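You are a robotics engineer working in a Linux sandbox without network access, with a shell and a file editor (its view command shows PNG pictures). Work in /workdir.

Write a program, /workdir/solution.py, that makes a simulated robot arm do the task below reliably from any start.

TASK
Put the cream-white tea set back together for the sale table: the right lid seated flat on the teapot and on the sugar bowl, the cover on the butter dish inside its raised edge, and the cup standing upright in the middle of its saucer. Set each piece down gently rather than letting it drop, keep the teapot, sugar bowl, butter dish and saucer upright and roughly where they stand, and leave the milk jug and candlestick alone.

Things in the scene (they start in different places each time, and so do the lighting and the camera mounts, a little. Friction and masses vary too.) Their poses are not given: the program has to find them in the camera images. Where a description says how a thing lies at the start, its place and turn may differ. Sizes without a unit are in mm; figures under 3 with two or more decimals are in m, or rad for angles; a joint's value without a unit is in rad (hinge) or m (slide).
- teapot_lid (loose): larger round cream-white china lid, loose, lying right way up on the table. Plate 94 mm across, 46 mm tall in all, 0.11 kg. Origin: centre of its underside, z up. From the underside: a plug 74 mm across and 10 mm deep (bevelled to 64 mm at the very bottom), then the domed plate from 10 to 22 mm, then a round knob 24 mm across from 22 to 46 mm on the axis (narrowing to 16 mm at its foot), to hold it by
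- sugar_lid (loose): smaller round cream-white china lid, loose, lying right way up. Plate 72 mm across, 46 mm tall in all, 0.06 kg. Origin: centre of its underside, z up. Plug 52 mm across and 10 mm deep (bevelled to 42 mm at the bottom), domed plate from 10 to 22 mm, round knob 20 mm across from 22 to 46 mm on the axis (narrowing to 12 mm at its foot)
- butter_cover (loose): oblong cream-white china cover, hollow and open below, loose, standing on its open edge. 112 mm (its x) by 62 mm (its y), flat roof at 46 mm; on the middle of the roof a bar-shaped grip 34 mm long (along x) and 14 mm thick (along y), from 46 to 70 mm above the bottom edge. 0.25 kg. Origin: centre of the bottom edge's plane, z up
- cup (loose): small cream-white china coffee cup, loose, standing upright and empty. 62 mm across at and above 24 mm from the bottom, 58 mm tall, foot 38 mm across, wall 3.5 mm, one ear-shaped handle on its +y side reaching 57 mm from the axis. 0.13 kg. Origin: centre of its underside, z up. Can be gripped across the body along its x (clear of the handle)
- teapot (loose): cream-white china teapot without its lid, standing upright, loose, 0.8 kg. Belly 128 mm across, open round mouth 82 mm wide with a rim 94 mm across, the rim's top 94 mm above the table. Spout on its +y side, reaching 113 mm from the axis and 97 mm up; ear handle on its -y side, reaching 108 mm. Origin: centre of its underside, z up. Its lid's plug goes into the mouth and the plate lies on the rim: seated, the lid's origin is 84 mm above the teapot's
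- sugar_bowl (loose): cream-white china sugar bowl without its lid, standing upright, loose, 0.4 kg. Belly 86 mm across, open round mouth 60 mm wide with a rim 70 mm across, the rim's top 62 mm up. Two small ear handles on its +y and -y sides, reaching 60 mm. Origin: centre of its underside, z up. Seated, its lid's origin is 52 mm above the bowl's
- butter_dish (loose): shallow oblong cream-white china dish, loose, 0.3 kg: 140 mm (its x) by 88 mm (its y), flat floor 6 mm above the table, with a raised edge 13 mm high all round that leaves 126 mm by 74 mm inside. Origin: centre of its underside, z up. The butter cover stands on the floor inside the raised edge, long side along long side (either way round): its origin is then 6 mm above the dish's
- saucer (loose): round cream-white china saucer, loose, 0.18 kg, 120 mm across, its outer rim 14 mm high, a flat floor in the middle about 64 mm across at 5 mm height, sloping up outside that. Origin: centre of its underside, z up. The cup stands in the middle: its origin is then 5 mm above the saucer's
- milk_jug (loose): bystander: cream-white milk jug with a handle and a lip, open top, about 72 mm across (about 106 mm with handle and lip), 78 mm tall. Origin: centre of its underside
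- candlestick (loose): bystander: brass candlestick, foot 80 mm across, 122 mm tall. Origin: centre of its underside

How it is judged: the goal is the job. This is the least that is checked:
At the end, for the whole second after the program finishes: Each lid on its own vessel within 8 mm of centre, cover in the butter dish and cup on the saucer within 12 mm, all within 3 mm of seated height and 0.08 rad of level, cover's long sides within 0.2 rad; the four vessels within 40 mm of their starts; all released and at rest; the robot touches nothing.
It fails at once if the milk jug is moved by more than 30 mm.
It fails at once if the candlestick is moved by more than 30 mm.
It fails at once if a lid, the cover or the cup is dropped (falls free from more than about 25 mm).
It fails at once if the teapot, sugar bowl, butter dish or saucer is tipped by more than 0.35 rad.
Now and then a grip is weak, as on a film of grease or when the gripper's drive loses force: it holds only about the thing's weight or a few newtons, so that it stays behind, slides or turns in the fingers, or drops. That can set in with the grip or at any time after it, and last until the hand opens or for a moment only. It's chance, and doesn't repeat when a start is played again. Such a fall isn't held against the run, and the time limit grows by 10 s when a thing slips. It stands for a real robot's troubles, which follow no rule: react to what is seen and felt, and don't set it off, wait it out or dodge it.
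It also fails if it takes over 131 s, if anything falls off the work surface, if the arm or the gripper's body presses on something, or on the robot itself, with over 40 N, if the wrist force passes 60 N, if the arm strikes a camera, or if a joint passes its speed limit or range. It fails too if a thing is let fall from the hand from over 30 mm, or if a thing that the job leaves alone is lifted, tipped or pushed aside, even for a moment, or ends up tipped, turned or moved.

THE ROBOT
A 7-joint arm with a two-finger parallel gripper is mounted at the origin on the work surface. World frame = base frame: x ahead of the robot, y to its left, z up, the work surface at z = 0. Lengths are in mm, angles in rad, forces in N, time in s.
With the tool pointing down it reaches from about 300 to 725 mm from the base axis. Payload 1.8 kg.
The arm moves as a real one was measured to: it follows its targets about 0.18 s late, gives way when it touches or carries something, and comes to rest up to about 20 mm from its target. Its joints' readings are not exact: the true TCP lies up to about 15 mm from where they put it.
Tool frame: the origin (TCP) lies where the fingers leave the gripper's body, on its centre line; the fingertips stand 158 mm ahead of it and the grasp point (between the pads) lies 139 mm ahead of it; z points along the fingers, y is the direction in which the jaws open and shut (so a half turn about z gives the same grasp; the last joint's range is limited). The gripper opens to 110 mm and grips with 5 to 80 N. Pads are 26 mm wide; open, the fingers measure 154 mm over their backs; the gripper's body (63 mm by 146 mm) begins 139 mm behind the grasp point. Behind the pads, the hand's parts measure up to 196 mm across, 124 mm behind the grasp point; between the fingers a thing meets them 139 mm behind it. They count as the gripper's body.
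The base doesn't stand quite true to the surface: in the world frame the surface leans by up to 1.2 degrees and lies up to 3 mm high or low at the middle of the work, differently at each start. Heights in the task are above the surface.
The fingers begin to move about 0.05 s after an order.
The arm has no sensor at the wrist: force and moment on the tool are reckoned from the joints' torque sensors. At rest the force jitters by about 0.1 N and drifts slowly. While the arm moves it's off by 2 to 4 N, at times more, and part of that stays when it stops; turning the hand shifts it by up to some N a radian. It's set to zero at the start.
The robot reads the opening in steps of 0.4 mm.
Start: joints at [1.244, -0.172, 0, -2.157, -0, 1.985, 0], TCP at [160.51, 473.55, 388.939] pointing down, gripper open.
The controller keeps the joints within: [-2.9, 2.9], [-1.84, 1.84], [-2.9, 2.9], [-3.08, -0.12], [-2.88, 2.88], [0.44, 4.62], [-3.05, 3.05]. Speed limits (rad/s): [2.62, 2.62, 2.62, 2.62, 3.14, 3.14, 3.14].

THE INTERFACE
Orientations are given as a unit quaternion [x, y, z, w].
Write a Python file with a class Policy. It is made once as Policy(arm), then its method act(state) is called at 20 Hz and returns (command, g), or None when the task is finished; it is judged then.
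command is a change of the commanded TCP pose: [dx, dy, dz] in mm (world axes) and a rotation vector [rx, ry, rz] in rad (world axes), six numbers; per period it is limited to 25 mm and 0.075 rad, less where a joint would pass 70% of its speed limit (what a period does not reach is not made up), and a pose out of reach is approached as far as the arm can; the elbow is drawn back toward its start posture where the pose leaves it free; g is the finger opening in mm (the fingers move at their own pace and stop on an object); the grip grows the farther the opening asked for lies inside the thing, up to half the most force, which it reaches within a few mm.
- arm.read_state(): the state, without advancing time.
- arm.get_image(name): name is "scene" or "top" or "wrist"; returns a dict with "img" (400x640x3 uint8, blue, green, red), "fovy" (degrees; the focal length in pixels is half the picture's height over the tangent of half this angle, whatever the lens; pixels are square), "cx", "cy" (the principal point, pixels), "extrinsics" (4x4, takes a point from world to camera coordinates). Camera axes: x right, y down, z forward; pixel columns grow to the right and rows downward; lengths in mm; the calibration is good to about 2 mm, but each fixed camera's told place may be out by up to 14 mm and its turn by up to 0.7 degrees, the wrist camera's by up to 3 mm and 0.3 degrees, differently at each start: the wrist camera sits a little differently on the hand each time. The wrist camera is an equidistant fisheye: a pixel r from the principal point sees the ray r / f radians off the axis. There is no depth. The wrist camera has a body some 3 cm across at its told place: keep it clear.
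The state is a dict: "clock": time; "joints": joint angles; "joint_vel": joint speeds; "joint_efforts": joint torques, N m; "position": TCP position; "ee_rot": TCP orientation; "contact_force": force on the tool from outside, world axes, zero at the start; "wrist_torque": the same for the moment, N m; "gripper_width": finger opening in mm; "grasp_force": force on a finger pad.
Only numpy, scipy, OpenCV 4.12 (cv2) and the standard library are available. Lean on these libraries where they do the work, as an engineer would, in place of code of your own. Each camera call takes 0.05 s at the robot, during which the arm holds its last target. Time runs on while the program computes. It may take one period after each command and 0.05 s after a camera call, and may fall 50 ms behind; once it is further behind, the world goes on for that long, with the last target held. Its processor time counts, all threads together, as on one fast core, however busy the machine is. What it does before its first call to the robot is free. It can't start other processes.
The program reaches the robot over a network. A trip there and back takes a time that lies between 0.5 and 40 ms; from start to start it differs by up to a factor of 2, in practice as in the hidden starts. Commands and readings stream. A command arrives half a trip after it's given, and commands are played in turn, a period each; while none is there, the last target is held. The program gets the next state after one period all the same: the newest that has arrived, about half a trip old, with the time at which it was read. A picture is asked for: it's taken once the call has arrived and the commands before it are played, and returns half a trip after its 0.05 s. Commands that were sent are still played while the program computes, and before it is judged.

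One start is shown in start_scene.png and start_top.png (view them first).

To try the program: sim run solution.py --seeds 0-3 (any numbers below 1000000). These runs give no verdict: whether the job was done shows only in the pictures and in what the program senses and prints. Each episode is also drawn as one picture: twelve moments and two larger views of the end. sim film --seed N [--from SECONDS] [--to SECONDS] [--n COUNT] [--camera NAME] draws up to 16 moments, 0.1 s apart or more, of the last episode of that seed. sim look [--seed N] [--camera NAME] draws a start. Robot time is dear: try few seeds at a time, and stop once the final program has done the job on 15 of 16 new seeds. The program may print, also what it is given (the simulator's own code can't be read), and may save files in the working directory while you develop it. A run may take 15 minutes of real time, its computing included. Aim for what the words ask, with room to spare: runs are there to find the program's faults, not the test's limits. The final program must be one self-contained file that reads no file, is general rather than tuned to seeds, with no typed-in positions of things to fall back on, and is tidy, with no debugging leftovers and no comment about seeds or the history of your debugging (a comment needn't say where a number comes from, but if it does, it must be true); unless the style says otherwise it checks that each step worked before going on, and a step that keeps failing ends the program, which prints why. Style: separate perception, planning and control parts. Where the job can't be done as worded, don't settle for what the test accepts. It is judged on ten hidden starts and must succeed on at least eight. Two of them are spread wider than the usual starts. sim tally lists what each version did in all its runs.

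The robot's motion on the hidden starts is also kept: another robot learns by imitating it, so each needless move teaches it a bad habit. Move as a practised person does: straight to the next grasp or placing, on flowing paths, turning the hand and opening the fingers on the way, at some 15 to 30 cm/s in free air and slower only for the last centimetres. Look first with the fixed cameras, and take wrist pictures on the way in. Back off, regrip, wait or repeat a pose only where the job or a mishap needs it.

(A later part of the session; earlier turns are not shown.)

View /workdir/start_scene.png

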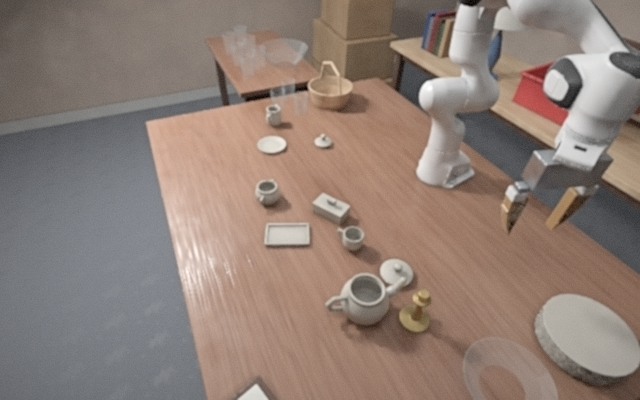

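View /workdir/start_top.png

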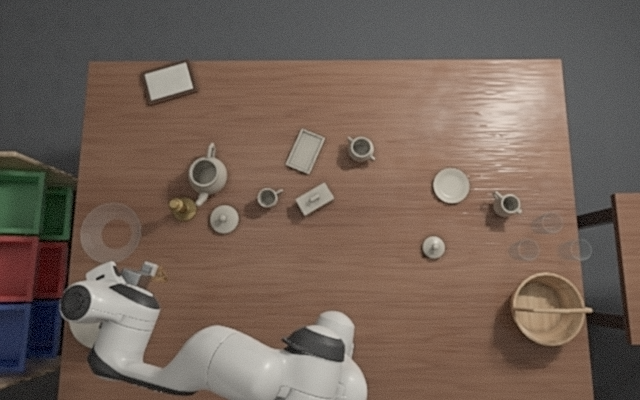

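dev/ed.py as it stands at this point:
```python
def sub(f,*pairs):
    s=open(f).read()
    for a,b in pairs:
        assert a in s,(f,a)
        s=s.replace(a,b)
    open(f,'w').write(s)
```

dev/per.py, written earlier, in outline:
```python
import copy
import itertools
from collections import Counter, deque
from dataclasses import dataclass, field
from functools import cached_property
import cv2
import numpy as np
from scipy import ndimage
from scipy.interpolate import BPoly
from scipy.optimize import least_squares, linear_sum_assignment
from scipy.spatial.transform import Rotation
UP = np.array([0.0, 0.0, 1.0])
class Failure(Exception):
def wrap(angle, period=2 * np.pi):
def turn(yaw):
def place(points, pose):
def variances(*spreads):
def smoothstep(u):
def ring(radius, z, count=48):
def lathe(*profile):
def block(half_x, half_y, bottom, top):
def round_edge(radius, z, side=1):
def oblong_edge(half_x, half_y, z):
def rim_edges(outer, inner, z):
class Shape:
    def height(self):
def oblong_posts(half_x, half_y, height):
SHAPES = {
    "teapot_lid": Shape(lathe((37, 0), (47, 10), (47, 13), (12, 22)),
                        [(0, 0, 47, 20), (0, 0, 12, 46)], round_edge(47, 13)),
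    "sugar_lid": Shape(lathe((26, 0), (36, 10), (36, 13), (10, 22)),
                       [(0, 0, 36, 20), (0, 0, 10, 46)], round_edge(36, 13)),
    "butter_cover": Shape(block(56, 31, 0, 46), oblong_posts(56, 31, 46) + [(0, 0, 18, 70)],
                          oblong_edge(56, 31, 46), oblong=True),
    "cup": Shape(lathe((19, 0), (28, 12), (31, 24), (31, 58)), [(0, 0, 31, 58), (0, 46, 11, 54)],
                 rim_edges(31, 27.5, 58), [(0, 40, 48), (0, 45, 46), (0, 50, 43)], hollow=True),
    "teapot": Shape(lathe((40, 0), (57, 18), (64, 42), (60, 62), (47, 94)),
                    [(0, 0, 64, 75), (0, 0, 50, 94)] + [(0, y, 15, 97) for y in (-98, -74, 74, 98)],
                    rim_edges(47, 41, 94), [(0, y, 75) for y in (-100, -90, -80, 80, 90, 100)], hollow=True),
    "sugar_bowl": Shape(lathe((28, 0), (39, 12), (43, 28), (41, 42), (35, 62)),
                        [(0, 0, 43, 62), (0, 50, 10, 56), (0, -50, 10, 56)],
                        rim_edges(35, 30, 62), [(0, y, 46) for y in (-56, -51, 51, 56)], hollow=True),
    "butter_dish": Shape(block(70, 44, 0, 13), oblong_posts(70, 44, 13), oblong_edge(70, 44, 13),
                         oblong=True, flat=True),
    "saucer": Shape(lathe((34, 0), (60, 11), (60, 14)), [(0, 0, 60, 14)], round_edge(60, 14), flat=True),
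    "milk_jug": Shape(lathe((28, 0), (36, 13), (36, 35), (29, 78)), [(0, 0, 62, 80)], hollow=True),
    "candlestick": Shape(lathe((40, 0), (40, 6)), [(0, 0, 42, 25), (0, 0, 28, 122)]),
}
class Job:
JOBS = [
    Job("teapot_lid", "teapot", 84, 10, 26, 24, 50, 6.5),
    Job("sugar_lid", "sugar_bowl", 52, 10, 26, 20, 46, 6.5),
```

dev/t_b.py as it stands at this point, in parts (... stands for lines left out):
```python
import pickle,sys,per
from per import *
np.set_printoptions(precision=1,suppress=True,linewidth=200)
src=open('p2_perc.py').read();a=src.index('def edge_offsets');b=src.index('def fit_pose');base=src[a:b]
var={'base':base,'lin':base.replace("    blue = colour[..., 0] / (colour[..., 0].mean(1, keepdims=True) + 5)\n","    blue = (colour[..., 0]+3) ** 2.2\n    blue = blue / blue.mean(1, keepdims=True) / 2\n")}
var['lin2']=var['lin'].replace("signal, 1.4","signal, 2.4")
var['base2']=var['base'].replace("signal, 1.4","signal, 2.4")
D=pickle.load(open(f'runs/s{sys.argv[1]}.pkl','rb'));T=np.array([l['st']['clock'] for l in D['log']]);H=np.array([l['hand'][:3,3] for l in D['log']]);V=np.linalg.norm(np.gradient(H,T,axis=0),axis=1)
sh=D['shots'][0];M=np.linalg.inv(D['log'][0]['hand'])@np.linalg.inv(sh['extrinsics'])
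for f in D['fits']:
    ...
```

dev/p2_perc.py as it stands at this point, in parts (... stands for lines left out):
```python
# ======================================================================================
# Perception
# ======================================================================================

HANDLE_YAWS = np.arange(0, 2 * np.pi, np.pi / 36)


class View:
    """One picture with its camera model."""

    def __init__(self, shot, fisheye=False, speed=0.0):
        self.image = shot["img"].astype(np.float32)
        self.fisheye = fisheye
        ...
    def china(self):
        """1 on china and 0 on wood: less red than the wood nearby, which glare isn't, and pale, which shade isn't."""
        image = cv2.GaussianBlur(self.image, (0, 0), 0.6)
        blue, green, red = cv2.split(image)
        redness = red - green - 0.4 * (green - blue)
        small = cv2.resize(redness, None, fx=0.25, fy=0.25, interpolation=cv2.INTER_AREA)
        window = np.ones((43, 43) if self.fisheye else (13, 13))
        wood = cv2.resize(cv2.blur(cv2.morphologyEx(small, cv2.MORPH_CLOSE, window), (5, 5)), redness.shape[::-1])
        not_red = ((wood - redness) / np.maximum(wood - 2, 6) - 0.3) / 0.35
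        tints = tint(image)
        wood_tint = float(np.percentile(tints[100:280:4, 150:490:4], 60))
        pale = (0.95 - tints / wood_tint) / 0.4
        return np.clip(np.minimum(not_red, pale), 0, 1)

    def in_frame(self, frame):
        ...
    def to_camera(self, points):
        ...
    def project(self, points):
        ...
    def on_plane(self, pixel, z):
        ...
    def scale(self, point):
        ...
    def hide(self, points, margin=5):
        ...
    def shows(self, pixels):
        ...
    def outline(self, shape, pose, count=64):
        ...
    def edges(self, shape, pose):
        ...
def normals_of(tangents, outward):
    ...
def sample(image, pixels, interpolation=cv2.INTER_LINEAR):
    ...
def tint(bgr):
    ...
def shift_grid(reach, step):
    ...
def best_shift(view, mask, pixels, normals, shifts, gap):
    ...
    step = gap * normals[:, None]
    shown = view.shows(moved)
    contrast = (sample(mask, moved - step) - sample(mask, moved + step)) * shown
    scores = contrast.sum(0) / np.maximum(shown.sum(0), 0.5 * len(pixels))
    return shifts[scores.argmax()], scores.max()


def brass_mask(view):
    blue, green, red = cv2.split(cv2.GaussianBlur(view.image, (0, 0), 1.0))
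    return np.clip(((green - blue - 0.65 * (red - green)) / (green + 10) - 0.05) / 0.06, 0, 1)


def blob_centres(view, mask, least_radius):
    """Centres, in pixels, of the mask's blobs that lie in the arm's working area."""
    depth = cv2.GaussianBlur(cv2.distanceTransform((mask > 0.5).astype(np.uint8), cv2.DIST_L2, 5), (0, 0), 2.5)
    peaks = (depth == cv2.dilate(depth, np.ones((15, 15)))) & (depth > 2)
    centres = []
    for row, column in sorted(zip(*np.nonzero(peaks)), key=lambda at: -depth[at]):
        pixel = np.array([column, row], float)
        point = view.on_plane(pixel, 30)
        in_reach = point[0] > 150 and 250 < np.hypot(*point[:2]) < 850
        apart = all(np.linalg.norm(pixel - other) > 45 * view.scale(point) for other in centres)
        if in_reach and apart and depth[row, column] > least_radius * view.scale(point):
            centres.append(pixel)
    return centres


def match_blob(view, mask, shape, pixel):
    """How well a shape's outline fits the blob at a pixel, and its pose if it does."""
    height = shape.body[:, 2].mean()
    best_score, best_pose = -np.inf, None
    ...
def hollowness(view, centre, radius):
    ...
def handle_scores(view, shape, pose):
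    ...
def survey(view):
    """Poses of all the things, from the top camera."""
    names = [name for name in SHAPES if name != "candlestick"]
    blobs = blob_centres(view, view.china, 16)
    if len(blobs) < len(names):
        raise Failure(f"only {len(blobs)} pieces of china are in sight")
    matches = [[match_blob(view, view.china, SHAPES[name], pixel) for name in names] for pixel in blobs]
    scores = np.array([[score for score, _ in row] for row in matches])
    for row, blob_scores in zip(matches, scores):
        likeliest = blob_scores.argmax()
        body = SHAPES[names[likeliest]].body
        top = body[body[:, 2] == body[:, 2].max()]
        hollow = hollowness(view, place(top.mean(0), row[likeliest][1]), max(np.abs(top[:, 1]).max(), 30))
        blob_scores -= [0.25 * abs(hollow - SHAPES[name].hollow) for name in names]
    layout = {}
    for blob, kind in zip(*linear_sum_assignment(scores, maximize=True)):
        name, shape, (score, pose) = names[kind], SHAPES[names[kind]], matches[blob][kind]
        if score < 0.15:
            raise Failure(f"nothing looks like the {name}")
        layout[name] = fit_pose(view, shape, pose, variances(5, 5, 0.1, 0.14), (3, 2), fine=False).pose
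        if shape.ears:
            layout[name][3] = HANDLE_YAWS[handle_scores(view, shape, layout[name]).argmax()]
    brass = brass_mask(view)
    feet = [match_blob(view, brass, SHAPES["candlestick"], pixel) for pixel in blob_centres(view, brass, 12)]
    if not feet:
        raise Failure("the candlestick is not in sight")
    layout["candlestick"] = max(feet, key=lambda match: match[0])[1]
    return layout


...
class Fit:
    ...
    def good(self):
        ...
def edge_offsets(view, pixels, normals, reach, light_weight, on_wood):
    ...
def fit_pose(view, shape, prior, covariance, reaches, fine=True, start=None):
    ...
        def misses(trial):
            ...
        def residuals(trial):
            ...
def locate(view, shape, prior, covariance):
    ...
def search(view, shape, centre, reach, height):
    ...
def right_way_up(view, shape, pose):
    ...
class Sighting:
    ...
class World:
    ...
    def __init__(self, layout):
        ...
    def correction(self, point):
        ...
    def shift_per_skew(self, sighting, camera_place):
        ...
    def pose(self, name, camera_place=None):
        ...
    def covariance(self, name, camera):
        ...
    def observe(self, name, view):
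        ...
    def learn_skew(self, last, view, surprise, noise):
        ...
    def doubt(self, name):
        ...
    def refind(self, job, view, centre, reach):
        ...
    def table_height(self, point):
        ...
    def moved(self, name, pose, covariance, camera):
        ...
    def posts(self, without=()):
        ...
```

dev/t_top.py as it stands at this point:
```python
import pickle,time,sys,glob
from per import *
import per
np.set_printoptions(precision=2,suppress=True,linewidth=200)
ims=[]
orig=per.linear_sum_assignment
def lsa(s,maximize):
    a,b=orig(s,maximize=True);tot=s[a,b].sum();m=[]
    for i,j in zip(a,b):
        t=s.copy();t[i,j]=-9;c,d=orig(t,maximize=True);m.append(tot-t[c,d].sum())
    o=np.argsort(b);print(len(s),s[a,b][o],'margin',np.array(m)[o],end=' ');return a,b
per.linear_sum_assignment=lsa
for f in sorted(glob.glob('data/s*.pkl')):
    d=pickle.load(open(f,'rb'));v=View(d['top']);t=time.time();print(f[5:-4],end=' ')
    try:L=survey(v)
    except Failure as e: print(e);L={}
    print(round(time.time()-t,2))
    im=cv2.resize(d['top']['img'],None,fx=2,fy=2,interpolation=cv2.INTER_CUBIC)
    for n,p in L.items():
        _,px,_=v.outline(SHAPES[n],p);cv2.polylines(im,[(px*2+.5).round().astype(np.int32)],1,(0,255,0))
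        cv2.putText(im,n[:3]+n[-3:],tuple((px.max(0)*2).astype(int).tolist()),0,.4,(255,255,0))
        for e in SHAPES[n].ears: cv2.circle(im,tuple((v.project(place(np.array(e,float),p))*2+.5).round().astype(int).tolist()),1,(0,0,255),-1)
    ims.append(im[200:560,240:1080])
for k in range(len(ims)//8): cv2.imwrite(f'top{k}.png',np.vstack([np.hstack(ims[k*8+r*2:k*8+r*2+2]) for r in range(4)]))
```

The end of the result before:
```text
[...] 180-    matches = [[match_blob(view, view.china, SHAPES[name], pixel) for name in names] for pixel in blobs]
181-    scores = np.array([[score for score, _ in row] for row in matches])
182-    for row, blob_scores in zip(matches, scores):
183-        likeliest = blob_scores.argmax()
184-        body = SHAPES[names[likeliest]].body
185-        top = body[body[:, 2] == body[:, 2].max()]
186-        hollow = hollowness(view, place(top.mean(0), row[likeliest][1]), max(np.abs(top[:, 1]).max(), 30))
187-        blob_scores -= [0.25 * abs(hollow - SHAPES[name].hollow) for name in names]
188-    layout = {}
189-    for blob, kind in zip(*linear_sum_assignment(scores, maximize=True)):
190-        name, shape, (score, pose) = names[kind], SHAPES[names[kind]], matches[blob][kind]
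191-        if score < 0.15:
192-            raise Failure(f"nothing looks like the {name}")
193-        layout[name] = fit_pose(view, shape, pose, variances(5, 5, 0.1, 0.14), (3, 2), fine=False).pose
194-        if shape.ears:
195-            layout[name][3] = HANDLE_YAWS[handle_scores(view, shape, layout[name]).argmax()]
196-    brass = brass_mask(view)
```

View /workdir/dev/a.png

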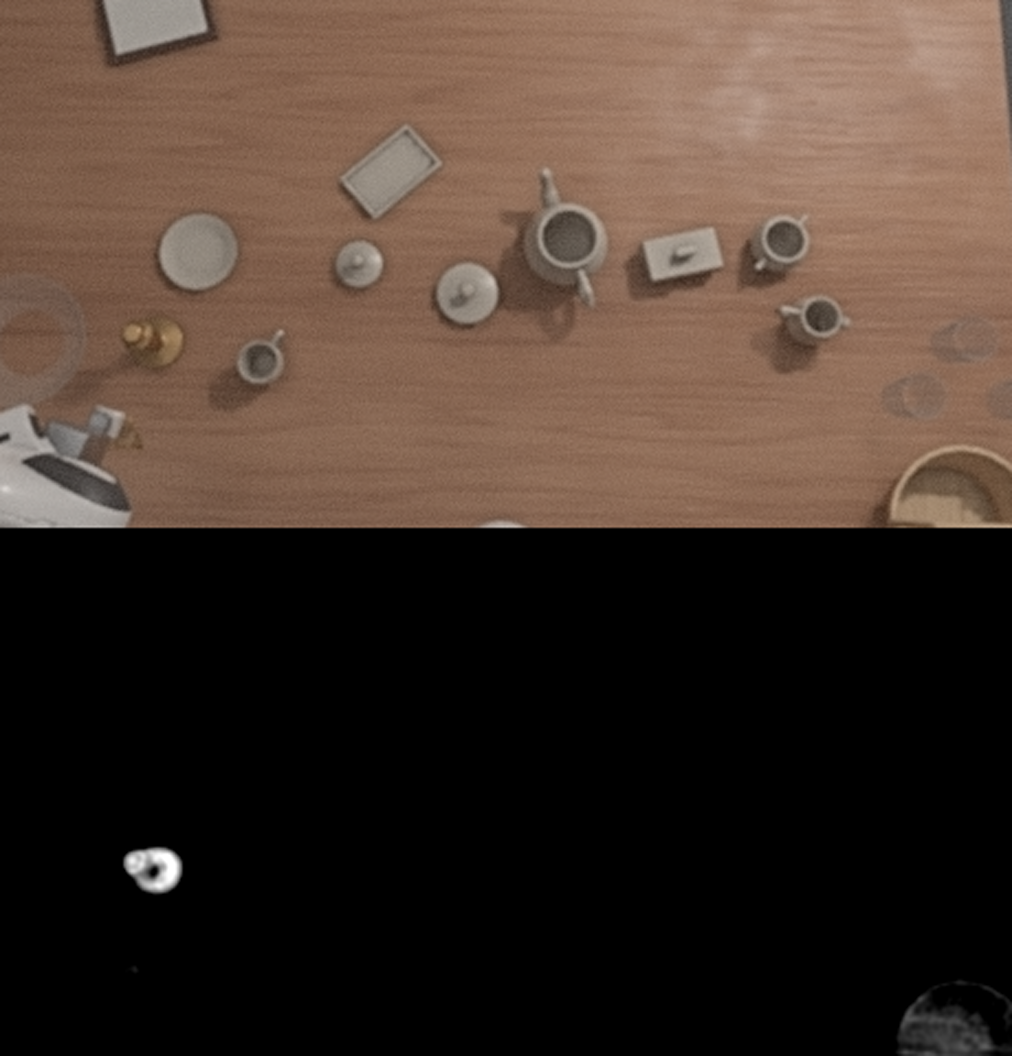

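```bash
cd /workdir/dev && python3 - <<'E'
from ed import sub
sub('p2_perc.py',
('''def brass_mask(view):
    blue, green, red = cv2.split(cv2.GaussianBlur(view.image, (0, 0), 1.0))
    return np.clip(((green - blue - 0.65 * (red - green)) / (green + 10) - 0.05) / 0.06, 0, 1)


def blob_centres(view, mask, least_radius):
    """Centres, in pixels, of the mask's blobs that lie in the arm's working area."""
    depth = cv2.GaussianBlur(cv2.distanceTransform((mask > 0.5).astype(np.uint8), cv2.DIST_L2, 5), (0, 0), 2.5)
    peaks = (depth == cv2.dilate(depth, np.ones((15, 15)))) & (depth > 2)
    centres = []
    for row, column in sorted(zip(*np.nonzero(peaks)), key=lambda at: -depth[at]):
        pixel = np.array([column, row], float)
        point = view.on_plane(pixel, 30)
        in_reach = point[0] > 150 and 250 < np.hypot(*point[:2]) < 850
        apart = all(np.linalg.norm(pixel - other) > 45 * view.scale(point) for other in centres)
        if in_reach and apart and depth[row, column] > least_radius * view.scale(point):
            centres.append(pixel)
    return centres
''','''def peaks_in_reach(view, strength, least):
    """Pixels, strongest first, where a map has a peak of its own within the arm's working area."""
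    is_peak = (strength == cv2.dilate(strength, np.ones((15, 15)))) & (strength > least)
    peaks = []
    for row, column in sorted(zip(*np.nonzero(is_peak)), key=lambda at: -strength[at]):
        pixel = np.array([column, row], float)
        point = view.on_plane(pixel, 30)
        in_reach = point[0] > 150 and 250 < np.hypot(*point[:2]) < 850
        if in_reach and all(np.linalg.norm(pixel - other) > 45 * view.scale(point) for other in peaks):
            peaks.append(pixel)
    return peaks


def china_blobs(view):
    depth = cv2.distanceTransform((view.china > 0.5).astype(np.uint8), cv2.DIST_L2, 5)
    return peaks_in_reach(view, cv2.GaussianBlur(depth, (0, 0), 2.5), 16 * view.scale(view.on_plane(view.centre, 30)))


def find_candlestick(view):
    blue, green, red = cv2.split(cv2.GaussianBlur(view.image, (0, 0), 1.0))
    yellowness = (green - blue - 0.65 * (red - green)) / (green + 10)
    brass = np.clip((yellowness - 0.05) / 0.06, 0, 1)
    feet = [match_blob(view, brass, SHAPES["candlestick"], pixel)
            for pixel in peaks_in_reach(view, cv2.GaussianBlur(brass, (0, 0), 6), 0.12)]
    if not feet:
        raise Failure("the candlestick is not in sight")
    return max(feet, key=lambda match: match[0])[1]
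'''),
('blobs = blob_centres(view, view.china, 16)','blobs = china_blobs(view)'),
('''    brass = brass_mask(view)
    feet = [match_blob(view, brass, SHAPES["candlestick"], pixel) for pixel in blob_centres(view, brass, 12)]
    if not feet:
        raise Failure("the candlestick is not in sight")
    layout["candlestick"] = max(feet, key=lambda match: match[0])[1]
    return layout''','''    return layout'''),
('    layout = {}\n','    layout = {"candlestick": find_candlestick(view)}\n'))
E
cat p1_head.py p2_perc.py > per.py
cat > t_c.py <<'E'
import pickle,glob
from per import *
import per
np.set_printoptions(precision=2,suppress=True,linewidth=200)
S=[(f,pickle.load(open(f,'rb'))['top']) for f in sorted(glob.glob('data/s*.pkl'))]+[(f,pickle.load(open(f,'rb'))['shots'][1]) for f in sorted(glob.glob('runs/s[23]?.pkl')) if f!='runs/s21.pkl']
ims=[]
for f,s in S:
    v=View(s)
    blue, green, red = cv2.split(cv2.GaussianBlur(v.image, (0, 0), 1.0))
    y = (green - blue - 0.65 * (red - green)) / (green + 10)
    b=np.clip((y-.05)/.06,0,1);B=cv2.GaussianBlur(b,(0,0),6)
    pk=peaks_in_reach(v,B,.03);p=find_candlestick(v)
    c=v.project(p[:3]).astype(int)
    print(f,'wood',np.median(y[100:280,150:490]).round(3),'brass',np.percentile(y[c[1]-8:c[1]+8,c[0]-8:c[0]+8],60).round(3),[(round(float(B[int(q[1]),int(q[0])]),2),round(float(match_blob(v,b,SHAPES['candlestick'],q)[0]),2)) for q in pk],p[:2].round(), len(china_blobs(v)))
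    im=cv2.resize(s['img'],None,fx=3,fy=3,interpolation=cv2.INTER_CUBIC)
    cv2.polylines(im,[(v.outline(SHAPES['candlestick'],p)[1]*3+1).round().astype(np.int32)],1,(0,255,0))
    ims.append(im[c[1]*3-75:c[1]*3+75,c[0]*3-75:c[0]*3+75])
cv2.imwrite('a.png',np.vstack([np.hstack(ims[r*8:r*8+8]) for r in range(len(ims)//8)]))
E
python3 t_c.py
```

View /workdir/dev/a.png

```text
data/s00.pkl wood -0.003 brass 0.17 [(0.9, 0.64), (0.1, 0.12), (0.09, 0.02), (0.08, 0.04), (0.07, 0.02)] [429. 448.] 11
data/s01.pkl wood -0.015 brass 0.129 [(0.83, 0.65), (0.62, 0.03), (0.21, 0.24), (0.14, 0.06), (0.13, 0.04), (0.1, 0.03), (0.04, 0.03), (0.03, 0.01), (0.03, 0.02)] [382. 480.] 11
data/s02.pkl wood 0.014 brass 0.135 [(0.86, 0.65), (0.11, 0.11), (0.06, 0.01), (0.04, 0.02), (0.03, 0.01)] [409. 520.] 12
data/s03.pkl wood 0.013 brass 0.155 [(0.89, 0.66), (0.18, 0.26), (0.12, 0.03), (0.11, 0.02), (0.1, 0.06), (0.08, 0.03)] [446. 463.] 10
data/s04.pkl wood 0.001 brass 0.156 [(0.88, 0.74), (0.19, 0.02), (0.16, 0.05), (0.13, 0.03), (0.12, 0.12), (0.09, 0.05), (0.05, 0.01)] [375. 515.] 12
data/s05.pkl wood 0.016 brass 0.179 [(0.91, 0.56), (0.22, 0.21), (0.15, 0.04), (0.12, 0.06), (0.11, 0.03), (0.07, 0.01)] [422. 487.] 11
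data/s06.pkl wood 0.024 brass 0.151 [(0.89, 0.7), (0.17, 0.02), (0.09, 0.03), (0.05, 0.08)] [403. 488.] 11
data/s07.pkl wood -0.011 brass 0.173 [(0.91, 0.54), (0.1, 0.01)] [442. 565.] 12
data/s08.pkl wood 0.008 brass 0.169 [(0.9, 0.69), (0.3, 0.27), (0.23, 0.05), (0.19, 0.03), (0.16, 0.07), (0.15, 0.05), (0.08, 0.03), (0.04, 0.01)] [490. 484.] 12
data/s09.pkl wood 0.01 brass 0.172 [(0.9, 0.65), (0.23, 0.21), (0.16, 0.05), (0.11, 0.06), (0.11, 0.04)] [423. 482.] 11
data/s10.pkl wood -0.001 brass 0.127 [(0.85, 0.63), (0.15, 0.03), (0.14, 0.11), (0.12, 0.04), (0.1, 0.03), (0.07, 0.02), (0.05, 0.01)] [457. 515.] 10
data/s11.pkl wood -0.013 brass 0.142 [(0.87, 0.71), (0.04, 0.04)] [434. 466.] 11
data/s12.pkl wood 0.022 brass 0.16 [(0.9, 0.59), (0.27, 0.05), (0.27, 0.27), (0.17, 0.05), (0.16, 0.07), (0.13, 0.04), (0.1, 0.04)] [438. 441.] 11
data/s13.pkl wood 0.001 brass 0.146 [(0.87, 0.71), (0.03, 0.01)] [608. 582.] 12
data/s14.pkl wood -0.001 brass 0.151 [(0.89, 0.72), (0.15, 0.02), (0.14, 0.03), (0.11, 0.12), (0.07, 0.02), (0.05, 0.01)] [382. 548.] 10
data/s15.pkl wood -0.001 brass 0.131 [(0.85, 0.66), (0.07, 0.01)] [410. 468.] 10
data/s16.pkl wood -0.006 brass 0.166 [(0.89, 0.74), (0.13, 0.16), (0.13, 0.05), (0.12, 0.01), (0.07, 0.04), (0.06, 0.01)] [380. 457.] 11
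data/s17.pkl wood 0.01 brass 0.134 [(0.86, 0.63)] [423. 503.] 10
data/s18.pkl wood 0.019 brass 0.16 [(0.9, 0.66), (0.26, 0.05), (0.2, 0.24), (0.17, 0.04), (0.14, 0.07), (0.11, 0.04)] [418. 499.] 11
data/s19.pkl wood 0.002 brass 0.14 [(0.87, 0.72), (0.1, 0.02), (0.07, 0.01), (0.03, 0.03)] [402. 464.] 10
data/s20.pkl wood -0.026 brass 0.12 [(0.8, 0.56), (0.23, 0.07)] [475. 447.] 12
data/s21.pkl wood -0.003 brass 0.154 [(0.89, 0.65), (0.09, 0.02), (0.07, 0.03)] [461. 468.] 11
data/s22.pkl wood -0.027 brass 0.158 [(0.88, 0.72), (0.03, 0.0)] [421. 430.] 11
data/s23.pkl wood 0.01 brass 0.159 [(0.91, 0.14), (0.89, 0.68), (0.2, 0.18), (0.15, 0.02), (0.14, 0.05), (0.09, 0.04), (0.08, 0.02)] [528. 552.] 11
runs/s24.pkl wood 0.009 brass 0.14 [(0.87, 0.7), (0.04, 0.0)] [413. 476.] 11
runs/s25.pkl wood 0.001 brass 0.146 [(0.88, 0.71), (0.05, 0.01)] [376. 431.] 11
runs/s26.pkl wood 0.023 brass 0.152 [(0.89, 0.68), (0.1, 0.01), (0.07, 0.06), (0.04, 0.01)] [413. 438.] 11
runs/s27.pkl wood -0.014 brass 0.156 [(0.88, 0.72), (0.4, 0.09), (0.4, 0.08), (0.38, 0.11), (0.09, 0.11), (0.05, 0.01), (0.05, 0.02)] [444. 439.] 12
runs/s28.pkl wood 0.009 brass 0.168 [(0.89, 0.7), (0.66, 0.19), (0.23, 0.27), (0.17, 0.04), (0.14, 0.04), (0.08, 0.04)] [411. 514.] 11
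runs/s29.pkl wood 0.024 brass 0.164 [(0.91, 0.64), (0.25, 0.38), (0.24, 0.08), (0.18, 0.1), (0.15, 0.06), (0.11, 0.02), (0.07, 0.03), (0.06, 0.04), (0.04, 0.0), (0.04, 0.03), (0.03, 0.0)] [408. 490.] 11
runs/s30.pkl wood -0.019 brass 0.152 [(0.86, 0.65), (0.08, 0.01), (0.06, 0.03), (0.03, 0.0)] [424. 444.] 11
runs/s31.pkl wood -0.01 brass 0.131 [(0.85, 0.64), (0.73, 0.1), (0.18, 0.03), (0.1, 0.11), (0.09, 0.01), (0.04, 0.01), (0.04, 0.01)] [424. 489.] 12
runs/s32.pkl wood 0.002 brass 0.161 [(0.88, 0.74), (0.22, 0.25), (0.14, 0.03), (0.11, 0.06), (0.1, 0.02)] [362. 509.] 11
runs/s33.pkl wood 0.009 brass 0.163 [(0.9, 0.66), (0.11, 0.0), (0.1, 0.09), (0.1, 0.03), (0.04, 0.02), (0.03, 0.01)] [429. 500.] 11
runs/s34.pkl wood -0.016 brass 0.097 [(0.57, 0.37)] [362. 497.] 11
runs/s35.pkl wood 0.0 brass 0.138 [(0.86, 0.71), (0.47, 0.09), (0.07, 0.01)] [431. 472.] 10
runs/s36.pkl wood -0.007 brass 0.133 [(0.85, 0.67)] [425. 539.] 11
runs/s37.pkl wood 0.039 brass 0.129 [(0.87, 0.58), (0.81, 0.14), (0.12, 0.04), (0.12, 0.17), (0.08, 0.03), (0.07, 0.04), (0.06, 0.0)] [441. 497.] 11
runs/s38.pkl wood -0.007 brass 0.143 [(0.86, 0.72), (0.52, 0.06), (0.08, 0.01), (0.04, 0.01), (0.03, 0.02)] [480. 477.] 11
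runs/s39.pkl wood -0.012 brass 0.126 [(0.83, 0.64), (0.09, 0.02), (0.09, 0.01), (0.09, 0.1)] [437. 455.] 10
```

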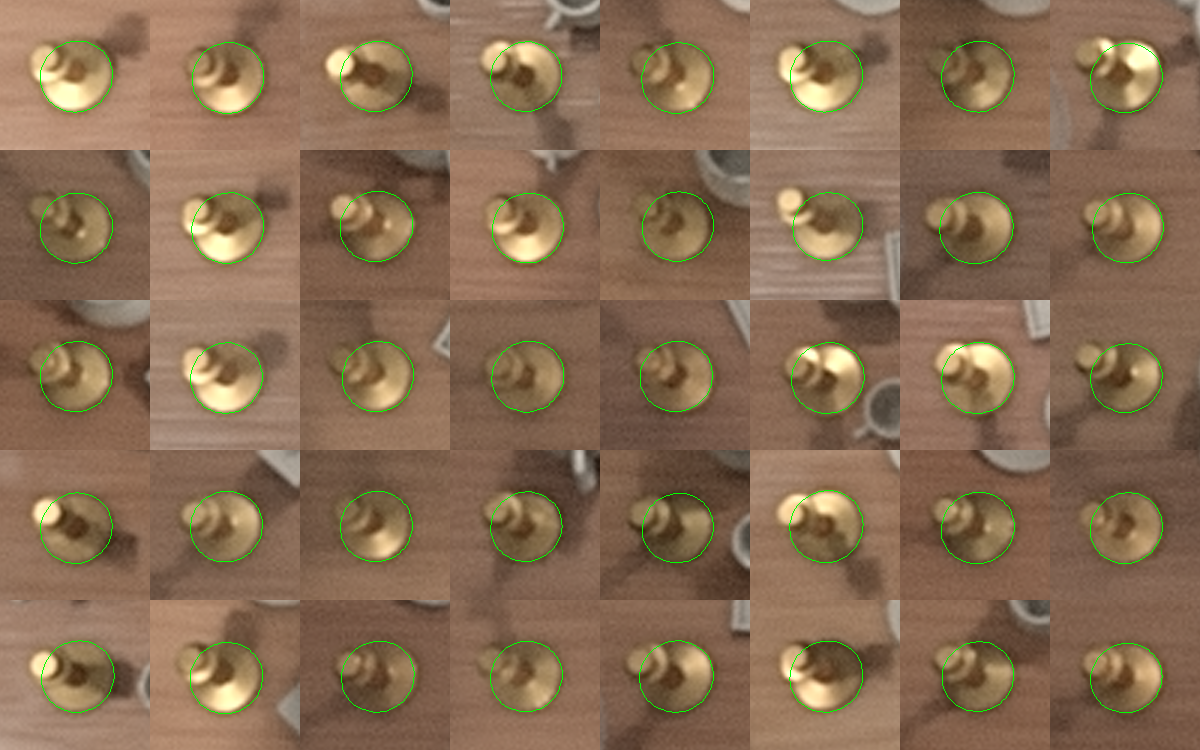

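```bash
cd /workdir/dev && python3 - <<'E'
from ed import sub
sub('p2_perc.py',
('''    brass = np.clip((yellowness - 0.05) / 0.06, 0, 1)
    feet = [match_blob(view, brass, SHAPES["candlestick"], pixel)
            for pixel in peaks_in_reach(view, cv2.GaussianBlur(brass, (0, 0), 6), 0.12)]
''','''    brass = np.clip((yellowness - 0.5 * float(np.median(yellowness[TABLE_PATCH])) - 0.045) / 0.06, 0, 1)
    feet = [match_blob(view, brass, SHAPES["candlestick"], pixel)
            for pixel in peaks_in_reach(view, cv2.GaussianBlur(brass, (0, 0), 6), 0.3)]
'''),
('tints[100:280:4, 150:490:4]','tints[TABLE_PATCH]'),
('HANDLE_YAWS = np.arange(0, 2 * np.pi, np.pi / 36)\n','HANDLE_YAWS = np.arange(0, 2 * np.pi, np.pi / 36)\nTABLE_PATCH = np.s_[100:280:4, 150:490:4]       # the middle of a picture, which shows mostly wood\n'))
E
cat p1_head.py p2_perc.py > per.py
sed -i 's/(y-.05)/(y-.5*float(np.median(y[TABLE_PATCH]))-.045)/; s/B,.03/B,.2/' t_c.py; python3 t_c.py | cut -d' ' -f1,6-
python3 - <<'E'
import pickle,glob
from per import *
np.set_printoptions(precision=0,suppress=True,linewidth=200)
S=[pickle.load(open(f,'rb'))['top'] for f in sorted(glob.glob('data/s*.pkl'))]+[pickle.load(open(f,'rb'))['shots'][1] for f in sorted(glob.glob('runs/s[23]?.pkl')) if f!='runs/s21.pkl']
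L=[survey(View(s)) for s in S]
for n in SHAPES:
    P=np.array([l[n][:2] for l in L]);r=np.hypot(*P.T);print(n,P.min(0),P.max(0),r.min().round(),r.max().round())
E
for s in 33 35 37; do python3 show.py $s fits | grep -i "butter" ; done
```

```bash
cd /workdir/dev && cat show.py replay.py
```

```text
data/s00.pkl [(0.91, 0.58)] [429. 448.] 11
data/s01.pkl [(0.87, 0.72), (0.82, 0.03), (0.4, 0.31), (0.28, 0.13), (0.25, 0.09), (0.24, 0.09), (0.21, 0.1), (0.21, 0.08)] [380. 478.] 11
data/s02.pkl [(0.86, 0.64)] [411. 522.] 12
data/s03.pkl [(0.89, 0.67), (0.39, 0.09)] [446. 463.] 10
data/s04.pkl [(0.89, 0.73), (0.24, 0.05), (0.22, 0.03)] [375. 515.] 12
data/s05.pkl [(0.91, 0.59)] [422. 487.] 11
data/s06.pkl [(0.88, 0.72)] [405. 490.] 11
data/s07.pkl [(0.92, 0.51)] [440. 564.] 12
data/s08.pkl [(0.9, 0.69), (0.31, 0.28), (0.23, 0.06)] [490. 484.] 12
data/s09.pkl [(0.9, 0.65), (0.22, 0.2)] [423. 482.] 11
data/s10.pkl [(0.87, 0.67), (0.21, 0.19), (0.2, 0.08)] [457. 513.] 10
data/s11.pkl [(0.89, 0.67)] [434. 465.] 11
data/s12.pkl [(0.89, 0.65), (0.22, 0.03)] [438. 443.] 11
data/s13.pkl [(0.88, 0.71)] [608. 582.] 12
data/s14.pkl [(0.9, 0.7)] [380. 546.] 10
data/s15.pkl [(0.86, 0.69)] [410. 468.] 10
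data/s16.pkl [(0.9, 0.71), (0.25, 0.25)] [380. 457.] 11
data/s17.pkl [(0.86, 0.63)] [423. 503.] 10
data/s18.pkl [(0.89, 0.69), (0.22, 0.04)] [418. 499.] 11
data/s19.pkl [(0.88, 0.72)] [402. 464.] 10
data/s20.pkl [(0.86, 0.71), (0.53, 0.08)] [473. 445.] 12
data/s21.pkl [(0.9, 0.61)] [460. 467.] 11
data/s22.pkl [(0.9, 0.64)] [419. 429.] 11
data/s23.pkl [(0.91, 0.14), (0.89, 0.68)] [528. 552.] 11
runs/s24.pkl [(0.87, 0.7)] [413. 476.] 11
runs/s25.pkl [(0.89, 0.69)] [376. 431.] 11
runs/s26.pkl [(0.88, 0.7)] [413. 440.] 11
runs/s27.pkl [(0.89, 0.66), (0.6, 0.1), (0.6, 0.05), (0.25, 0.28)] [443. 437.] 12
runs/s28.pkl [(0.9, 0.69), (0.67, 0.19), (0.23, 0.28)] [411. 514.] 11
runs/s29.pkl [(0.9, 0.69)] [409. 490.] 11
runs/s30.pkl [(0.88, 0.73), (0.24, 0.28)] [424. 443.] 11
runs/s31.pkl [(0.89, 0.1), (0.88, 0.71), (0.25, 0.04), (0.23, 0.25)] [424. 489.] 12
runs/s32.pkl [(0.89, 0.75), (0.27, 0.3)] [362. 507.] 11
runs/s33.pkl [(0.9, 0.66)] [429. 500.] 11
runs/s34.pkl [(0.71, 0.5)] [362. 495.] 11
runs/s35.pkl [(0.87, 0.73), (0.55, 0.09)] [431. 472.] 10
runs/s36.pkl [(0.88, 0.72)] [425. 537.] 11
runs/s37.pkl [(0.79, 0.57), (0.58, 0.13)] [441. 499.] 11
runs/s38.pkl [(0.87, 0.74), (0.66, 0.06)] [480. 477.] 11
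runs/s39.pkl [(0.87, 0.7), (0.22, 0.26)] [437. 455.] 10
teapot_lid [ 344. -348.] [554. 377.] 438.0 629.0
sugar_lid [ 312. -358.] [550. 347.] 407.0 602.0
butter_cover [ 309. -404.] [568. 372.] 423.0 648.0
cup [ 306. -336.] [574. 404.] 416.0 598.0
teapot [ 497. -417.] [724. 475.] 531.0 739.0
sugar_bowl [ 495. -467.] [726. 452.] 527.0 731.0
butter_dish [ 492. -442.] [704. 459.] 543.0 727.0
saucer [ 489. -440.] [703. 438.] 522.0 722.0
milk_jug [ 312. -586.] [ 575. -419.] 578.0 821.0
candlestick [362. 429.] [608. 582.] 572.0 842.0
9.03 12 butter_cover [421.8 363.3  -2.7] 2.376 d [-3.4 -3.1 -1.6] seen 0.79 agr 0.98 [1.  1.  2.2] cam [105. -10. 343.]
9.29 13 butter_cover [422.4 363.9  -1.2] 2.377 d [0.7 0.5 1.4] seen 0.70 agr 1.00 [0.8 0.7 1.6] cam [ 67. -29. 318.]
11.36 14 butter_cover [ -1.5  -0.8 -49.7] 3.13 d [-1.1 -0.8  0.5] seen 0.48 agr 0.89 [0.3 0.4 1.6] cam [ 70.  18. 271.]
11.36 14 butter_dish [571.   87.4  -0. ] 2.452 d [-1.6 -5.2 -0.3] seen 0.61 agr 1.00 [1.3 1.4 3.1] cam [-26. 129. 325.]
11.78 15 butter_cover [ -1.5  -0.8 -49.7] 3.13 d [-0. -0.  0.] seen 0.48 agr 0.56 [0.2 0.2 0.5] cam [ 70.  18. 271.]
11.78 15 butter_cover [ -1.7  -0.9 -52.2] 3.135 d [-0.1 -0.1  2.6] seen 0.48 agr 0.59 [0.3 0.5 3. ] cam [ 70.  18. 274.]
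11.78 15 butter_cover [ -2.4  -0.3 -64.1] 3.138 d [-0.9  0.5  0.6] seen 0.48 agr 0.40 [0.4 0.5 3.9] cam [ 71.  17. 286.]
11.78 15 butter_cover [ -9.5  -0.9 -51.2] 3.141 d [-0.  -0.2  3.6] seen 0.45 agr 0.00 [4. 1. 4.] cam [ 78.  18. 273.]
11.78 15 butter_cover [  7.6  -1.1 -51.8] 3.139 d [ 1.1 -0.3  3. ] seen 0.54 agr 0.30 [0.9 0.4 2.2] cam [ 61.  18. 273.]
11.78 15 butter_dish [571.4  86.2   0.5] 2.449 d [ 0.7 -1.   0.8] seen 0.71 agr 1.00 [1.4 1.4 3. ] cam [ 27.  40. 328.]
11.98 16 butter_cover [ -1.6  -0.8 -49.7] 3.131 d [-0. -0.  0.] seen 0.48 agr 0.74 [0.2 0.2 0.5] cam [ 70.  18. 271.]
11.98 16 butter_dish [570.3  86.3  -0.2] 2.45 d [-1.   0.2 -0.5] seen 0.54 agr 1.00 [1.1 1.2 2.9] cam [ 54.  -3. 321.]
12.14 17 butter_cover [ -1.6  -0.8 -49.7] 3.131 d [-0. -0. -0.] seen 0.48 agr 0.85 [0.2 0.2 0.5] cam [ 70.  18. 271.]
12.14 17 butter_dish [569.4  86.5  -1.2] 2.452 d [-0.8  0.2 -0.9] seen 0.48 agr 0.96 [0.7 0.7 2.5] cam [ 64. -24. 311.]
13.31 18 butter_cover [570.3  87.8   4.3] 2.451 d [ 0.9 -2.1 -0.3] seen 0.46 agr 0.40 [0.4 0.5 2. ] cam [ 65. -30. 271.]
13.31 18 butter_cover [570.2  87.6   4.3] 2.455 d [ 0.8 -2.3 -0.3] seen 0.46 agr 0.40 [0.4 0.7 5.2] cam [ 65. -30. 271.]
14.53 19 butter_dish [569.7  86.6  -2.2] 2.453 d [ 0.2  0.2 -1.1] seen 1.00 agr 1.00 [0.3 0.3 1. ] cam [ 54. -19. 337.]
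14.53 19 butter_cover [740.5 139.2  -4.7] -0.022 d [ 1.2 -0.  -3.4] seen 1.00 agr 0.36 [0.7 4.  1.8] cam [-117.  -71.  339.]
14.53 19 butter_cover [740.7 124.4  -6.8] -0.031 d [ 1.3  3.2 -5.5] seen 1.00 agr 0.47 [0.6 1.  1.7] cam [-117.  -56.  342.]
14.53 19 butter_cover [683.8  17.9   1.3] 1.568 d [-1.5 -1.4  2.6] seen 0.86 agr 0.35 [0.5 0.9 3. ] cam [-60.  50. 334.]
14.53 19 butter_cover [679.5  27.7   1.1] 0.71 d [0.1 2.5 2.4] seen 1.00 agr 0.25 [0.5 0.5 2.1] cam [-56.  40. 334.]
14.53 19 butter_cover [687.8  22.3  -0.2] 1.462 d [0.5 3.  1.1] seen 0.89 agr 0.32 [0.7 0.8 2.4] cam [-64.  46. 335.]
14.53 19 butter_cover [571.1  86.3   4.8] 2.449 d [ 1.4  1.6 -1. ] seen 1.00 agr 0.98 [0.3 0.2 1. ] cam [ 52. -18. 330.]
14.53 19 butter_cover [571.1  86.3   4.9] 2.448 d [ 1.5  1.6 -0.9] seen 1.00 agr 0.96 [0.3 0.2 1. ] cam [ 52. -18. 330.]
14.53 19 butter_cover [577.1  93.3   5.4] 2.454 d [-0.6 -1.3 -0.4] seen 1.00 agr 0.40 [0.3 0.3 1.1] cam [ 46. -25. 329.]
14.53 19 butter_cover [577.1  93.3   5.4] 2.455 d [-0.6 -1.3 -0.4] seen 1.00 agr 0.40 [0.3 0.3 1.1] cam [ 46. -25. 329.]
14.53 19 butter_cover [569.5  83.8   6.5] 2.403 d [ 1.9 -0.8  0.8] seen 1.00 agr 0.52 [0.5 0.5 1.5] cam [ 54. -16. 328.]
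14.22 20 butter_cover [ 340.8 -329.7   -1.5] 2.315 d [ 1.2 -3.5 -1.6] seen 0.57 agr 0.91 [1.2 1.1 3.8] cam [ 96. -48. 341.]
14.44 21 butter_cover [ 341.2 -329.    -1.8] 2.315 d [ 0.2  0.3 -0.3] seen 0.71 agr 0.33 [1.4 1.4 2.6] cam [ 66. -37. 323.]
14.44 21 butter_cover [ 336.8 -324.2   -2.7] 2.314 d [-4.2  5.2 -1.2] seen 0.71 agr 0.97 [0.8 0.8 1.7] cam [ 70. -42. 324.]
16.51 22 butter_cover [ 335.8 -324.7   -2.1] 2.312 d [-0.5  0.5  0. ] seen 0.46 agr 1.00 [0.4 0.3 1.4] cam [ 61. -39. 271.]
18.78 23 butter_cover [ -0.6  -1.2 -52.5] 3.143 d [-0.4 -1.2 -0.6] seen 0.50 agr 1.00 [0.2 0.4 1.4] cam [ 69.  18. 274.]
18.78 23 butter_dish [573.3  98.5  -1.3] 0.251 d [-2.  -0.4 -2.6] seen 1.00 agr 1.00 [1.5 1.6 3.1] cam [ -17. -146.  331.]
19.15 24 butter_cover [ -0.6  -1.2 -52.5] 3.143 d [-0.   0.  -0.1] seen 0.50 agr 0.86 [0.2 0.2 0.5] cam [ 69.  18. 274.]
19.15 24 butter_dish [575.1  97.7  -0.3] 0.251 d [ 0.9 -0.5  0.3] seen 0.80 agr 1.00 [1.2 1.2 2.4] cam [ 20. -46. 330.]
19.37 25 butter_cover [ -0.7  -1.2 -52.6] 3.144 d [-0.1  0.  -0. ] seen 0.50 agr 0.69 [0.2 0.2 0.5] cam [ 69.  18. 274.]
19.37 25 butter_dish [575.9  97.6   0.4] 0.25 d [0.4 0.  0.5] seen 0.62 agr 1.00 [1.1 1.1 2.4] cam [ 42.   0. 326.]
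19.58 26 butter_cover [ -0.8  -1.2 -52.5] 3.144 d [-0.1  0.   0.1] seen 0.50 agr 1.00 [0.2 0.2 0.5] cam [ 69.  18. 274.]
19.58 26 butter_dish [575.7  97.7   0.9] 0.25 d [-0.5  0.1  0.4] seen 0.48 agr 1.00 [0.7 0.8 2.4] cam [ 59.  29. 313.]
20.95 27 butter_cover [578.5  95.1   6.8] 3.391 d [ 0.5 -0.7  0.3] seen 0.46 agr 0.40 [0.3 0.6 2. ] cam [ 61.  37. 274.]
20.95 27 butter_cover [578.4  97.5  16.6] 3.392 d [ 0.5  1.7 10.1] seen 0.45 agr 1.00 [0.3 0.5 1.9] cam [ 61.  34. 264.]
23.07 28 butter_cover [ -2.8  -1.5 -55.7] 3.147 d [ 0.2 -1.5 -0.3] seen 0.50 agr 0.40 [0.3 0.5 2.5] cam [ 71.  18. 277.]
23.07 28 butter_cover [ -3.4  -0.8 -64.3] 3.146 d [-0.4 -0.8 -4. ] seen 0.50 agr 1.00 [0.3 0.4 1.8] cam [ 72.  18. 286.]
23.07 28 butter_cover [ -3.6  -0.9 -66.4] 3.145 d [-0.5 -0.9  3.9] seen 0.50 agr 1.00 [0.3 0.4 1.8] cam [ 72.  18. 288.]
23.07 28 butter_cover [-11.1  -0.6 -64.1] 3.139 d [-0.  -0.6 -3.7] seen 0.46 agr 0.46 [4.  0.6 2. ] cam [ 80.  17. 286.]
23.07 28 butter_cover [  1.7  -0.7 -64.5] 3.143 d [-3.2 -0.7 -4.1] seen 0.52 agr 0.59 [0.7 0.4 1.8] cam [ 67.  18. 286.]
23.07 28 butter_dish [576.1  98.9   1.1] 0.249 d [0.6 0.5 0.1] seen 0.71 agr 1.00 [0.6 0.3 1.6] cam [-34.   8. 343.]
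23.78 29 butter_cover [ -3.2  -0.9 -64.3] 3.144 d [ 0.2 -0.1 -0. ] seen 0.50 agr 0.89 [0.2 0.2 0.5] cam [ 72.  18. 286.]
23.78 29 butter_dish [576.5  97.9   0.8] 0.249 d [ 0.3 -0.6 -0.3] seen 0.59 agr 1.00 [0.9 0.8 2.2] cam [-17.  15. 367.]
24.10 30 butter_cover [ -3.1  -0.9 -64.3] 3.142 d [ 0.2 -0.1  0. ] seen 0.50 agr 0.54 [0.2 0.2 0.5] cam [ 72.  18. 286.]
24.10 30 butter_cover [ -3.1  -1.4 -67.4] 3.136 d [ 0.1 -0.5  1.9] seen 0.48 agr 0.40 [0.3 0.7 3.3] cam [ 72.  18. 289.]
24.10 30 butter_cover [ -3.5  -2.2 -72.5] 3.134 d [-0.2 -1.3  6.8] seen 0.52 agr 0.65 [0.3 0.6 2.8] cam [ 72.  19. 294.]
24.10 30 butter_cover [-11.1  -1.3 -67.9] 3.131 d [ 0.1 -0.4  1.5] seen 0.45 agr 0.20 [4.  0.8 3.4] cam [ 80.  18. 290.]
24.10 30 butter_cover [  4.8  -1.4 -67.4] 3.133 d [ 0.  -0.5  1.9] seen 0.52 agr 0.24 [4.  0.7 3.3] cam [ 64.  18. 289.]
24.10 30 butter_dish [576.2  97.2   0.9] 0.248 d [-0.5 -0.2  0.3] seen 0.39 agr 1.00 [0.9 1.  2.7] cam [ 39.  29. 357.]
24.32 31 butter_cover [ -3.   -1.  -64.3] 3.141 d [ 0.  -0.1 -0. ] seen 0.50 agr 1.00 [0.2 0.2 0.5] cam [ 72.  18. 286.]
24.32 31 butter_dish [575.9  97.5   1.3] 0.249 d [-0.1  0.3  0.5] seen 0.48 agr 1.00 [0.8 0.8 2.6] cam [ 59.  33. 326.]
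25.58 32 butter_cover [577.4  98.3   7. ] 3.394 d [ 0.3 -0.  -0.2] seen 0.48 agr 0.54 [0.3 0.4 1.9] cam [ 64.  34. 287.]
23.70 30 butter_cover [ 517.  -250.7   12.5] 1.346 d [0.5 1.9 6.8] seen 1.00 agr 0.95 [1.1 1.3 2.6] cam [102. 153. 368.]
24.26 31 butter_cover [ 515.  -253.1    7. ] 1.346 d [-1.2 -3.1 -3.5] seen 1.00 agr 1.00 [1.1 1.1 2.4] cam [ 41.  32. 361.]
24.52 32 butter_cover [ 514.2 -252.5    3.8] 1.348 d [-0.5  0.  -1.9] seen 0.93 agr 1.00 [1.2 1.2 2.6] cam [ 13. -33. 342.]
24.52 32 butter_dish [ 559.  -428.1    8.2] 1.624 d [ 2.3  0.8 -0.8] seen 0.52 agr 1.00 [1.3 1.4 3.4] cam [-32. 143. 337.]
24.74 33 butter_cover [ 513.9 -251.4    2. ] 1.349 d [-0.3  0.6 -1.2] seen 0.75 agr 1.00 [0.8 0.8 1.7] cam [  3. -65. 319.]
24.74 33 butter_dish [ 558.9 -427.6    8.2] 1.628 d [-0.1 -0.   0.7] seen 0.62 agr 1.00 [0.8 0.8 2.1] cam [-42. 111. 313.]
26.66 34 butter_cover [ -0.3  -0.6 -50.6] 3.153 d [-1.3 -0.6  1. ] seen 0.50 agr 1.00 [0.3 0.4 1.5] cam [ 69.  17. 272.]
26.66 34 butter_dish [ 556.8 -430.     8.4] 1.627 d [-1.3 -2.   1.4] seen 0.77 agr 1.00 [1.3 1.3 2.7] cam [-11.  24. 321.]
26.93 35 butter_cover [ -0.3  -0.6 -50.5] 3.152 d [0. 0. 0.] seen 0.50 agr 0.93 [0.2 0.2 0.5] cam [ 69.  17. 272.]
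26.93 35 butter_dish [ 555.8 -429.7    8.2] 1.626 d [-0.6  0.4  0.3] seen 0.61 agr 1.00 [0.9 1.  2.5] cam [ 11. -28. 319.]
27.09 36 butter_cover [ -0.3  -0.6 -50.5] 3.151 d [0.1 0.  0. ] seen 0.50 agr 1.00 [0.2 0.2 0.5] cam [ 69.  17. 272.]
27.09 36 butter_dish [ 555.5 -429.1    8.6] 1.624 d [-0.1  0.6  0.7] seen 0.50 agr 0.96 [0.9 0.8 2.6] cam [ 19. -55. 312.]
28.26 37 butter_cover [ 557.  -426.    12.9] 1.608 d [-1.5 -2.  -0.3] seen 0.46 agr 0.40 [0.5 0.3 2. ] cam [ 19. -68. 272.]
28.26 37 butter_cover [ 556.9 -426.1   12.9] 1.608 d [-1.5 -2.  -0.3] seen 0.46 agr 0.40 [0.6 0.4 5.2] cam [ 19. -68. 272.]
29.47 38 butter_dish [ 555.7 -429.8   10.1] 1.618 d [ 0.4 -0.4  1.5] seen 1.00 agr 0.96 [0.3 0.3 1.2] cam [ 21. -48. 334.]
29.47 38 butter_cover [ 514.6 -541.     6.5] 3.131 d [-2.  -2.4 -2.5] seen 1.00 agr 0.40 [0.3 0.8 1.3] cam [ 62.  64. 337.]
29.47 38 butter_cover [ 514.6 -541.3    6.8] -0.003 d [-1.9  1.2 -2.2] seen 1.00 agr 0.40 [0.3 0.7 1.4] cam [ 62.  64. 337.]
29.47 38 butter_cover [ 580.  -592.9   12.7] 1.577 d [ 1.4 -0.3  3.7] seen 0.52 agr 0.52 [0.9 0.9 3.7] cam [ -4. 115. 331.]
29.47 38 butter_cover [ 589.7 -592.1   18.6] 1.541 d [-0.9 -1.5  9.6] seen 0.52 agr 0.66 [0.6 0.9 3.1] cam [-13. 115. 325.]
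29.47 38 butter_cover [ 514.4 -563.5    7.9] -0.021 d [-0.2 -0.9 -1.1] seen 1.00 agr 0.40 [0.5 1.1 1.5] cam [ 62.  86. 336.]
29.47 38 butter_cover [ 556.3 -428.    11.7] 1.605 d [ 2.7  1.8 -6.5] seen 1.00 agr 1.00 [0.2 0.3 0.9] cam [ 20. -49. 332.]
29.47 38 butter_cover [ 556.3 -428.    11.7] 1.606 d [ 2.7 -0.2 -6.5] seen 1.00 agr 1.00 [0.2 0.3 0.9] cam [ 20. -49. 332.]
29.47 38 butter_cover [ 556.3 -428.    11.7] 1.604 d [ 0.7  1.8 -6.4] seen 1.00 agr 1.00 [0.2 0.3 0.9] cam [ 20. -49. 332.]
29.47 38 butter_cover [ 555.6 -439.5   41.1] 1.614 d [ 2.   4.3 23. ] seen 1.00 agr 0.96 [0.2 0.3 0.9] cam [ 21. -38. 303.]
29.47 38 butter_cover [ 556.3 -428.    11.7] 1.606 d [ 0.7 -0.2 -6.5] seen 1.00 agr 1.00 [0.2 0.3 0.9] cam [ 20. -49. 332.]
```

```text
import pickle,sys,numpy as np,cv2
np.set_printoptions(precision=1,suppress=True,linewidth=220)
D=pickle.load(open(f'runs/s{sys.argv[1]}.pkl','rb'));mode=sys.argv[2]
a,b=(float(sys.argv[3]),float(sys.argv[4])) if len(sys.argv)>3 else (0,999)
if mode=='log':
    for l in D['log']:
        s=l['st']
        if a<=s['clock']<=b: print('%.2f'%s['clock'],l['ref'][:3],l['hand'][:3,3],'e',l['err'][:3],np.degrees(l['err'][3:]),'trim',l['trim'][:3],'F',s['contact_force'],'g %.1f w %.1f gf %.1f'%(l['g'],s['gripper_width'],s['grasp_force']),'Y'*l['y'])
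if mode=='fits':
    for f in D['fits']:
        t=D['shots'][f['k']]['t']
        if a<=t<=b: print('%.2f'%t,f['k'],f['name'],f['pose'][:3],round(f['pose'][3],3),'d',(f['pose']-f['prior'])[:3],'seen %.2f agr %.2f'%(f['seen'],f['agr']),f['sd'][:3],'cam',(f['cam']-f['pose'][:3]).round())
if mode=='pics':
    o=[]
    for k,s in enumerate(D['shots']):
        if a<=s['t']<=b:
            im=s['img'].copy()
            for f in D['fits']:
                if f['k']==k:
                    for p in f['px']: cv2.circle(im,tuple(p.round().astype(int).tolist()),1,(0,255,0) if f['agr']>.55 else (0,0,255),-1)
            cv2.putText(im,'%d %.2f'%(k,s['t']),(10,390),0,.7,(255,255,255),2);o.append(im)
    n=3 if len(o)<=12 else 5
    while len(o)%n:o.append(o[0]*0)
    m=np.vstack([np.hstack(o[i:i+n]) for i in range(0,len(o),n)]);cv2.imwrite('a.png',cv2.resize(m,None,fx=3/n,fy=3/n,interpolation=cv2.INTER_AREA))
if mode=='plot':
    L=[l for l in D['log'] if a<=l['st']['clock']<=b];t=np.array([l['st']['clock'] for l in L]);x=(t-t[0])/(t[-1]-t[0])*1850+40
    H=np.array([l['hand'][:3,3] for l in L]);E=np.array([l['err'] for l in L]);F=np.array([l['st']['contact_force'] for l in L])
    im=np.full((1200,1900,3),255,np.uint8);col=[(0,0,255),(0,160,0),(255,0,0)]
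    def pl(y0,sc,vs,name,tick):
        for k in (-1,0,1,2):cv2.line(im,(0,int(y0-k*tick*sc)),(1900,int(y0-k*tick*sc)),(215,215,215))
        cv2.putText(im,name+' tick %g'%tick,(5,y0-60),0,.5,(0,0,0))
        for v,c in zip(vs,col):cv2.polylines(im,[np.c_[x,y0-v*sc].astype(np.int32)],0,c,1,cv2.LINE_AA)
    for s in range(int(t[0])+1,int(t[-1])+1):xx=int(np.interp(s,t,x));cv2.line(im,(xx,0),(xx,1200),(230,230,230));cv2.putText(im,str(s),(xx,12),0,.4,(0,0,0))
    pl(220,.9,[H[:,2],np.linalg.norm(np.gradient(H,t,axis=0),axis=1)/2],'z, speed/2',100)
    pl(400,8,E[:,:3].T,'err',5);pl(620,30,np.degrees(E[:,3:].T),'rot err',1);pl(850,10,F.T,'force',5)
    pl(1170,1.6,[np.array([l['st'][k] for l in L]) for k in('gripper_width','grasp_force')],'w,gf',50)
    cv2.imwrite('a.png',im)
"""replay recorded wrist pictures through the current World"""
import pickle,sys
from per import *
import per
np.set_printoptions(precision=1,suppress=True,linewidth=200)
def views(D):
    T=np.array([l['st']['clock'] for l in D['log']]);H=np.array([l['hand'][:3,3] for l in D['log']]);V=np.linalg.norm(np.gradient(H,T,axis=0),axis=1)
    M=np.linalg.inv(D['log'][0]['hand'])@np.linalg.inv(D['shots'][0]['extrinsics'])
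    def get(k):
        s=D['shots'][k];v=View(s,True,np.interp(s['t'],T,V));hand=v.pose@np.linalg.inv(M)
        for side in (-1,1): v.hide(transform(hand,finger_corners(s['w'],side)),3)
        g=[g for g in D['fits'] if g['k']==k and g['pose'][0]<100]
        if g: v.hide(transform(hand,place(SHAPES[g[0]['name']].body,g[0]['pose'])))
        return v
    return get
if __name__=='__main__':
  for n in sys.argv[2:]:
    D=pickle.load(open(f'runs/s{n}.pkl','rb'));get=views(D);w=World(survey(View(D['shots'][1])));done=set()
    for f in D['fits']:
        if f['pose'][0]<100 or (f['k'],f['name']) in done: continue
        done.add((f['k'],f['name']));ok=w.observe(f['name'],get(f['k']))
        if sys.argv[1] in f['name']: print(n,f['k'],f['name'],ok,w.pose(f['name'])[:3],'was',f['pose'][:3],'%.2f %.2f'%(f['seen'],f['agr']))
```

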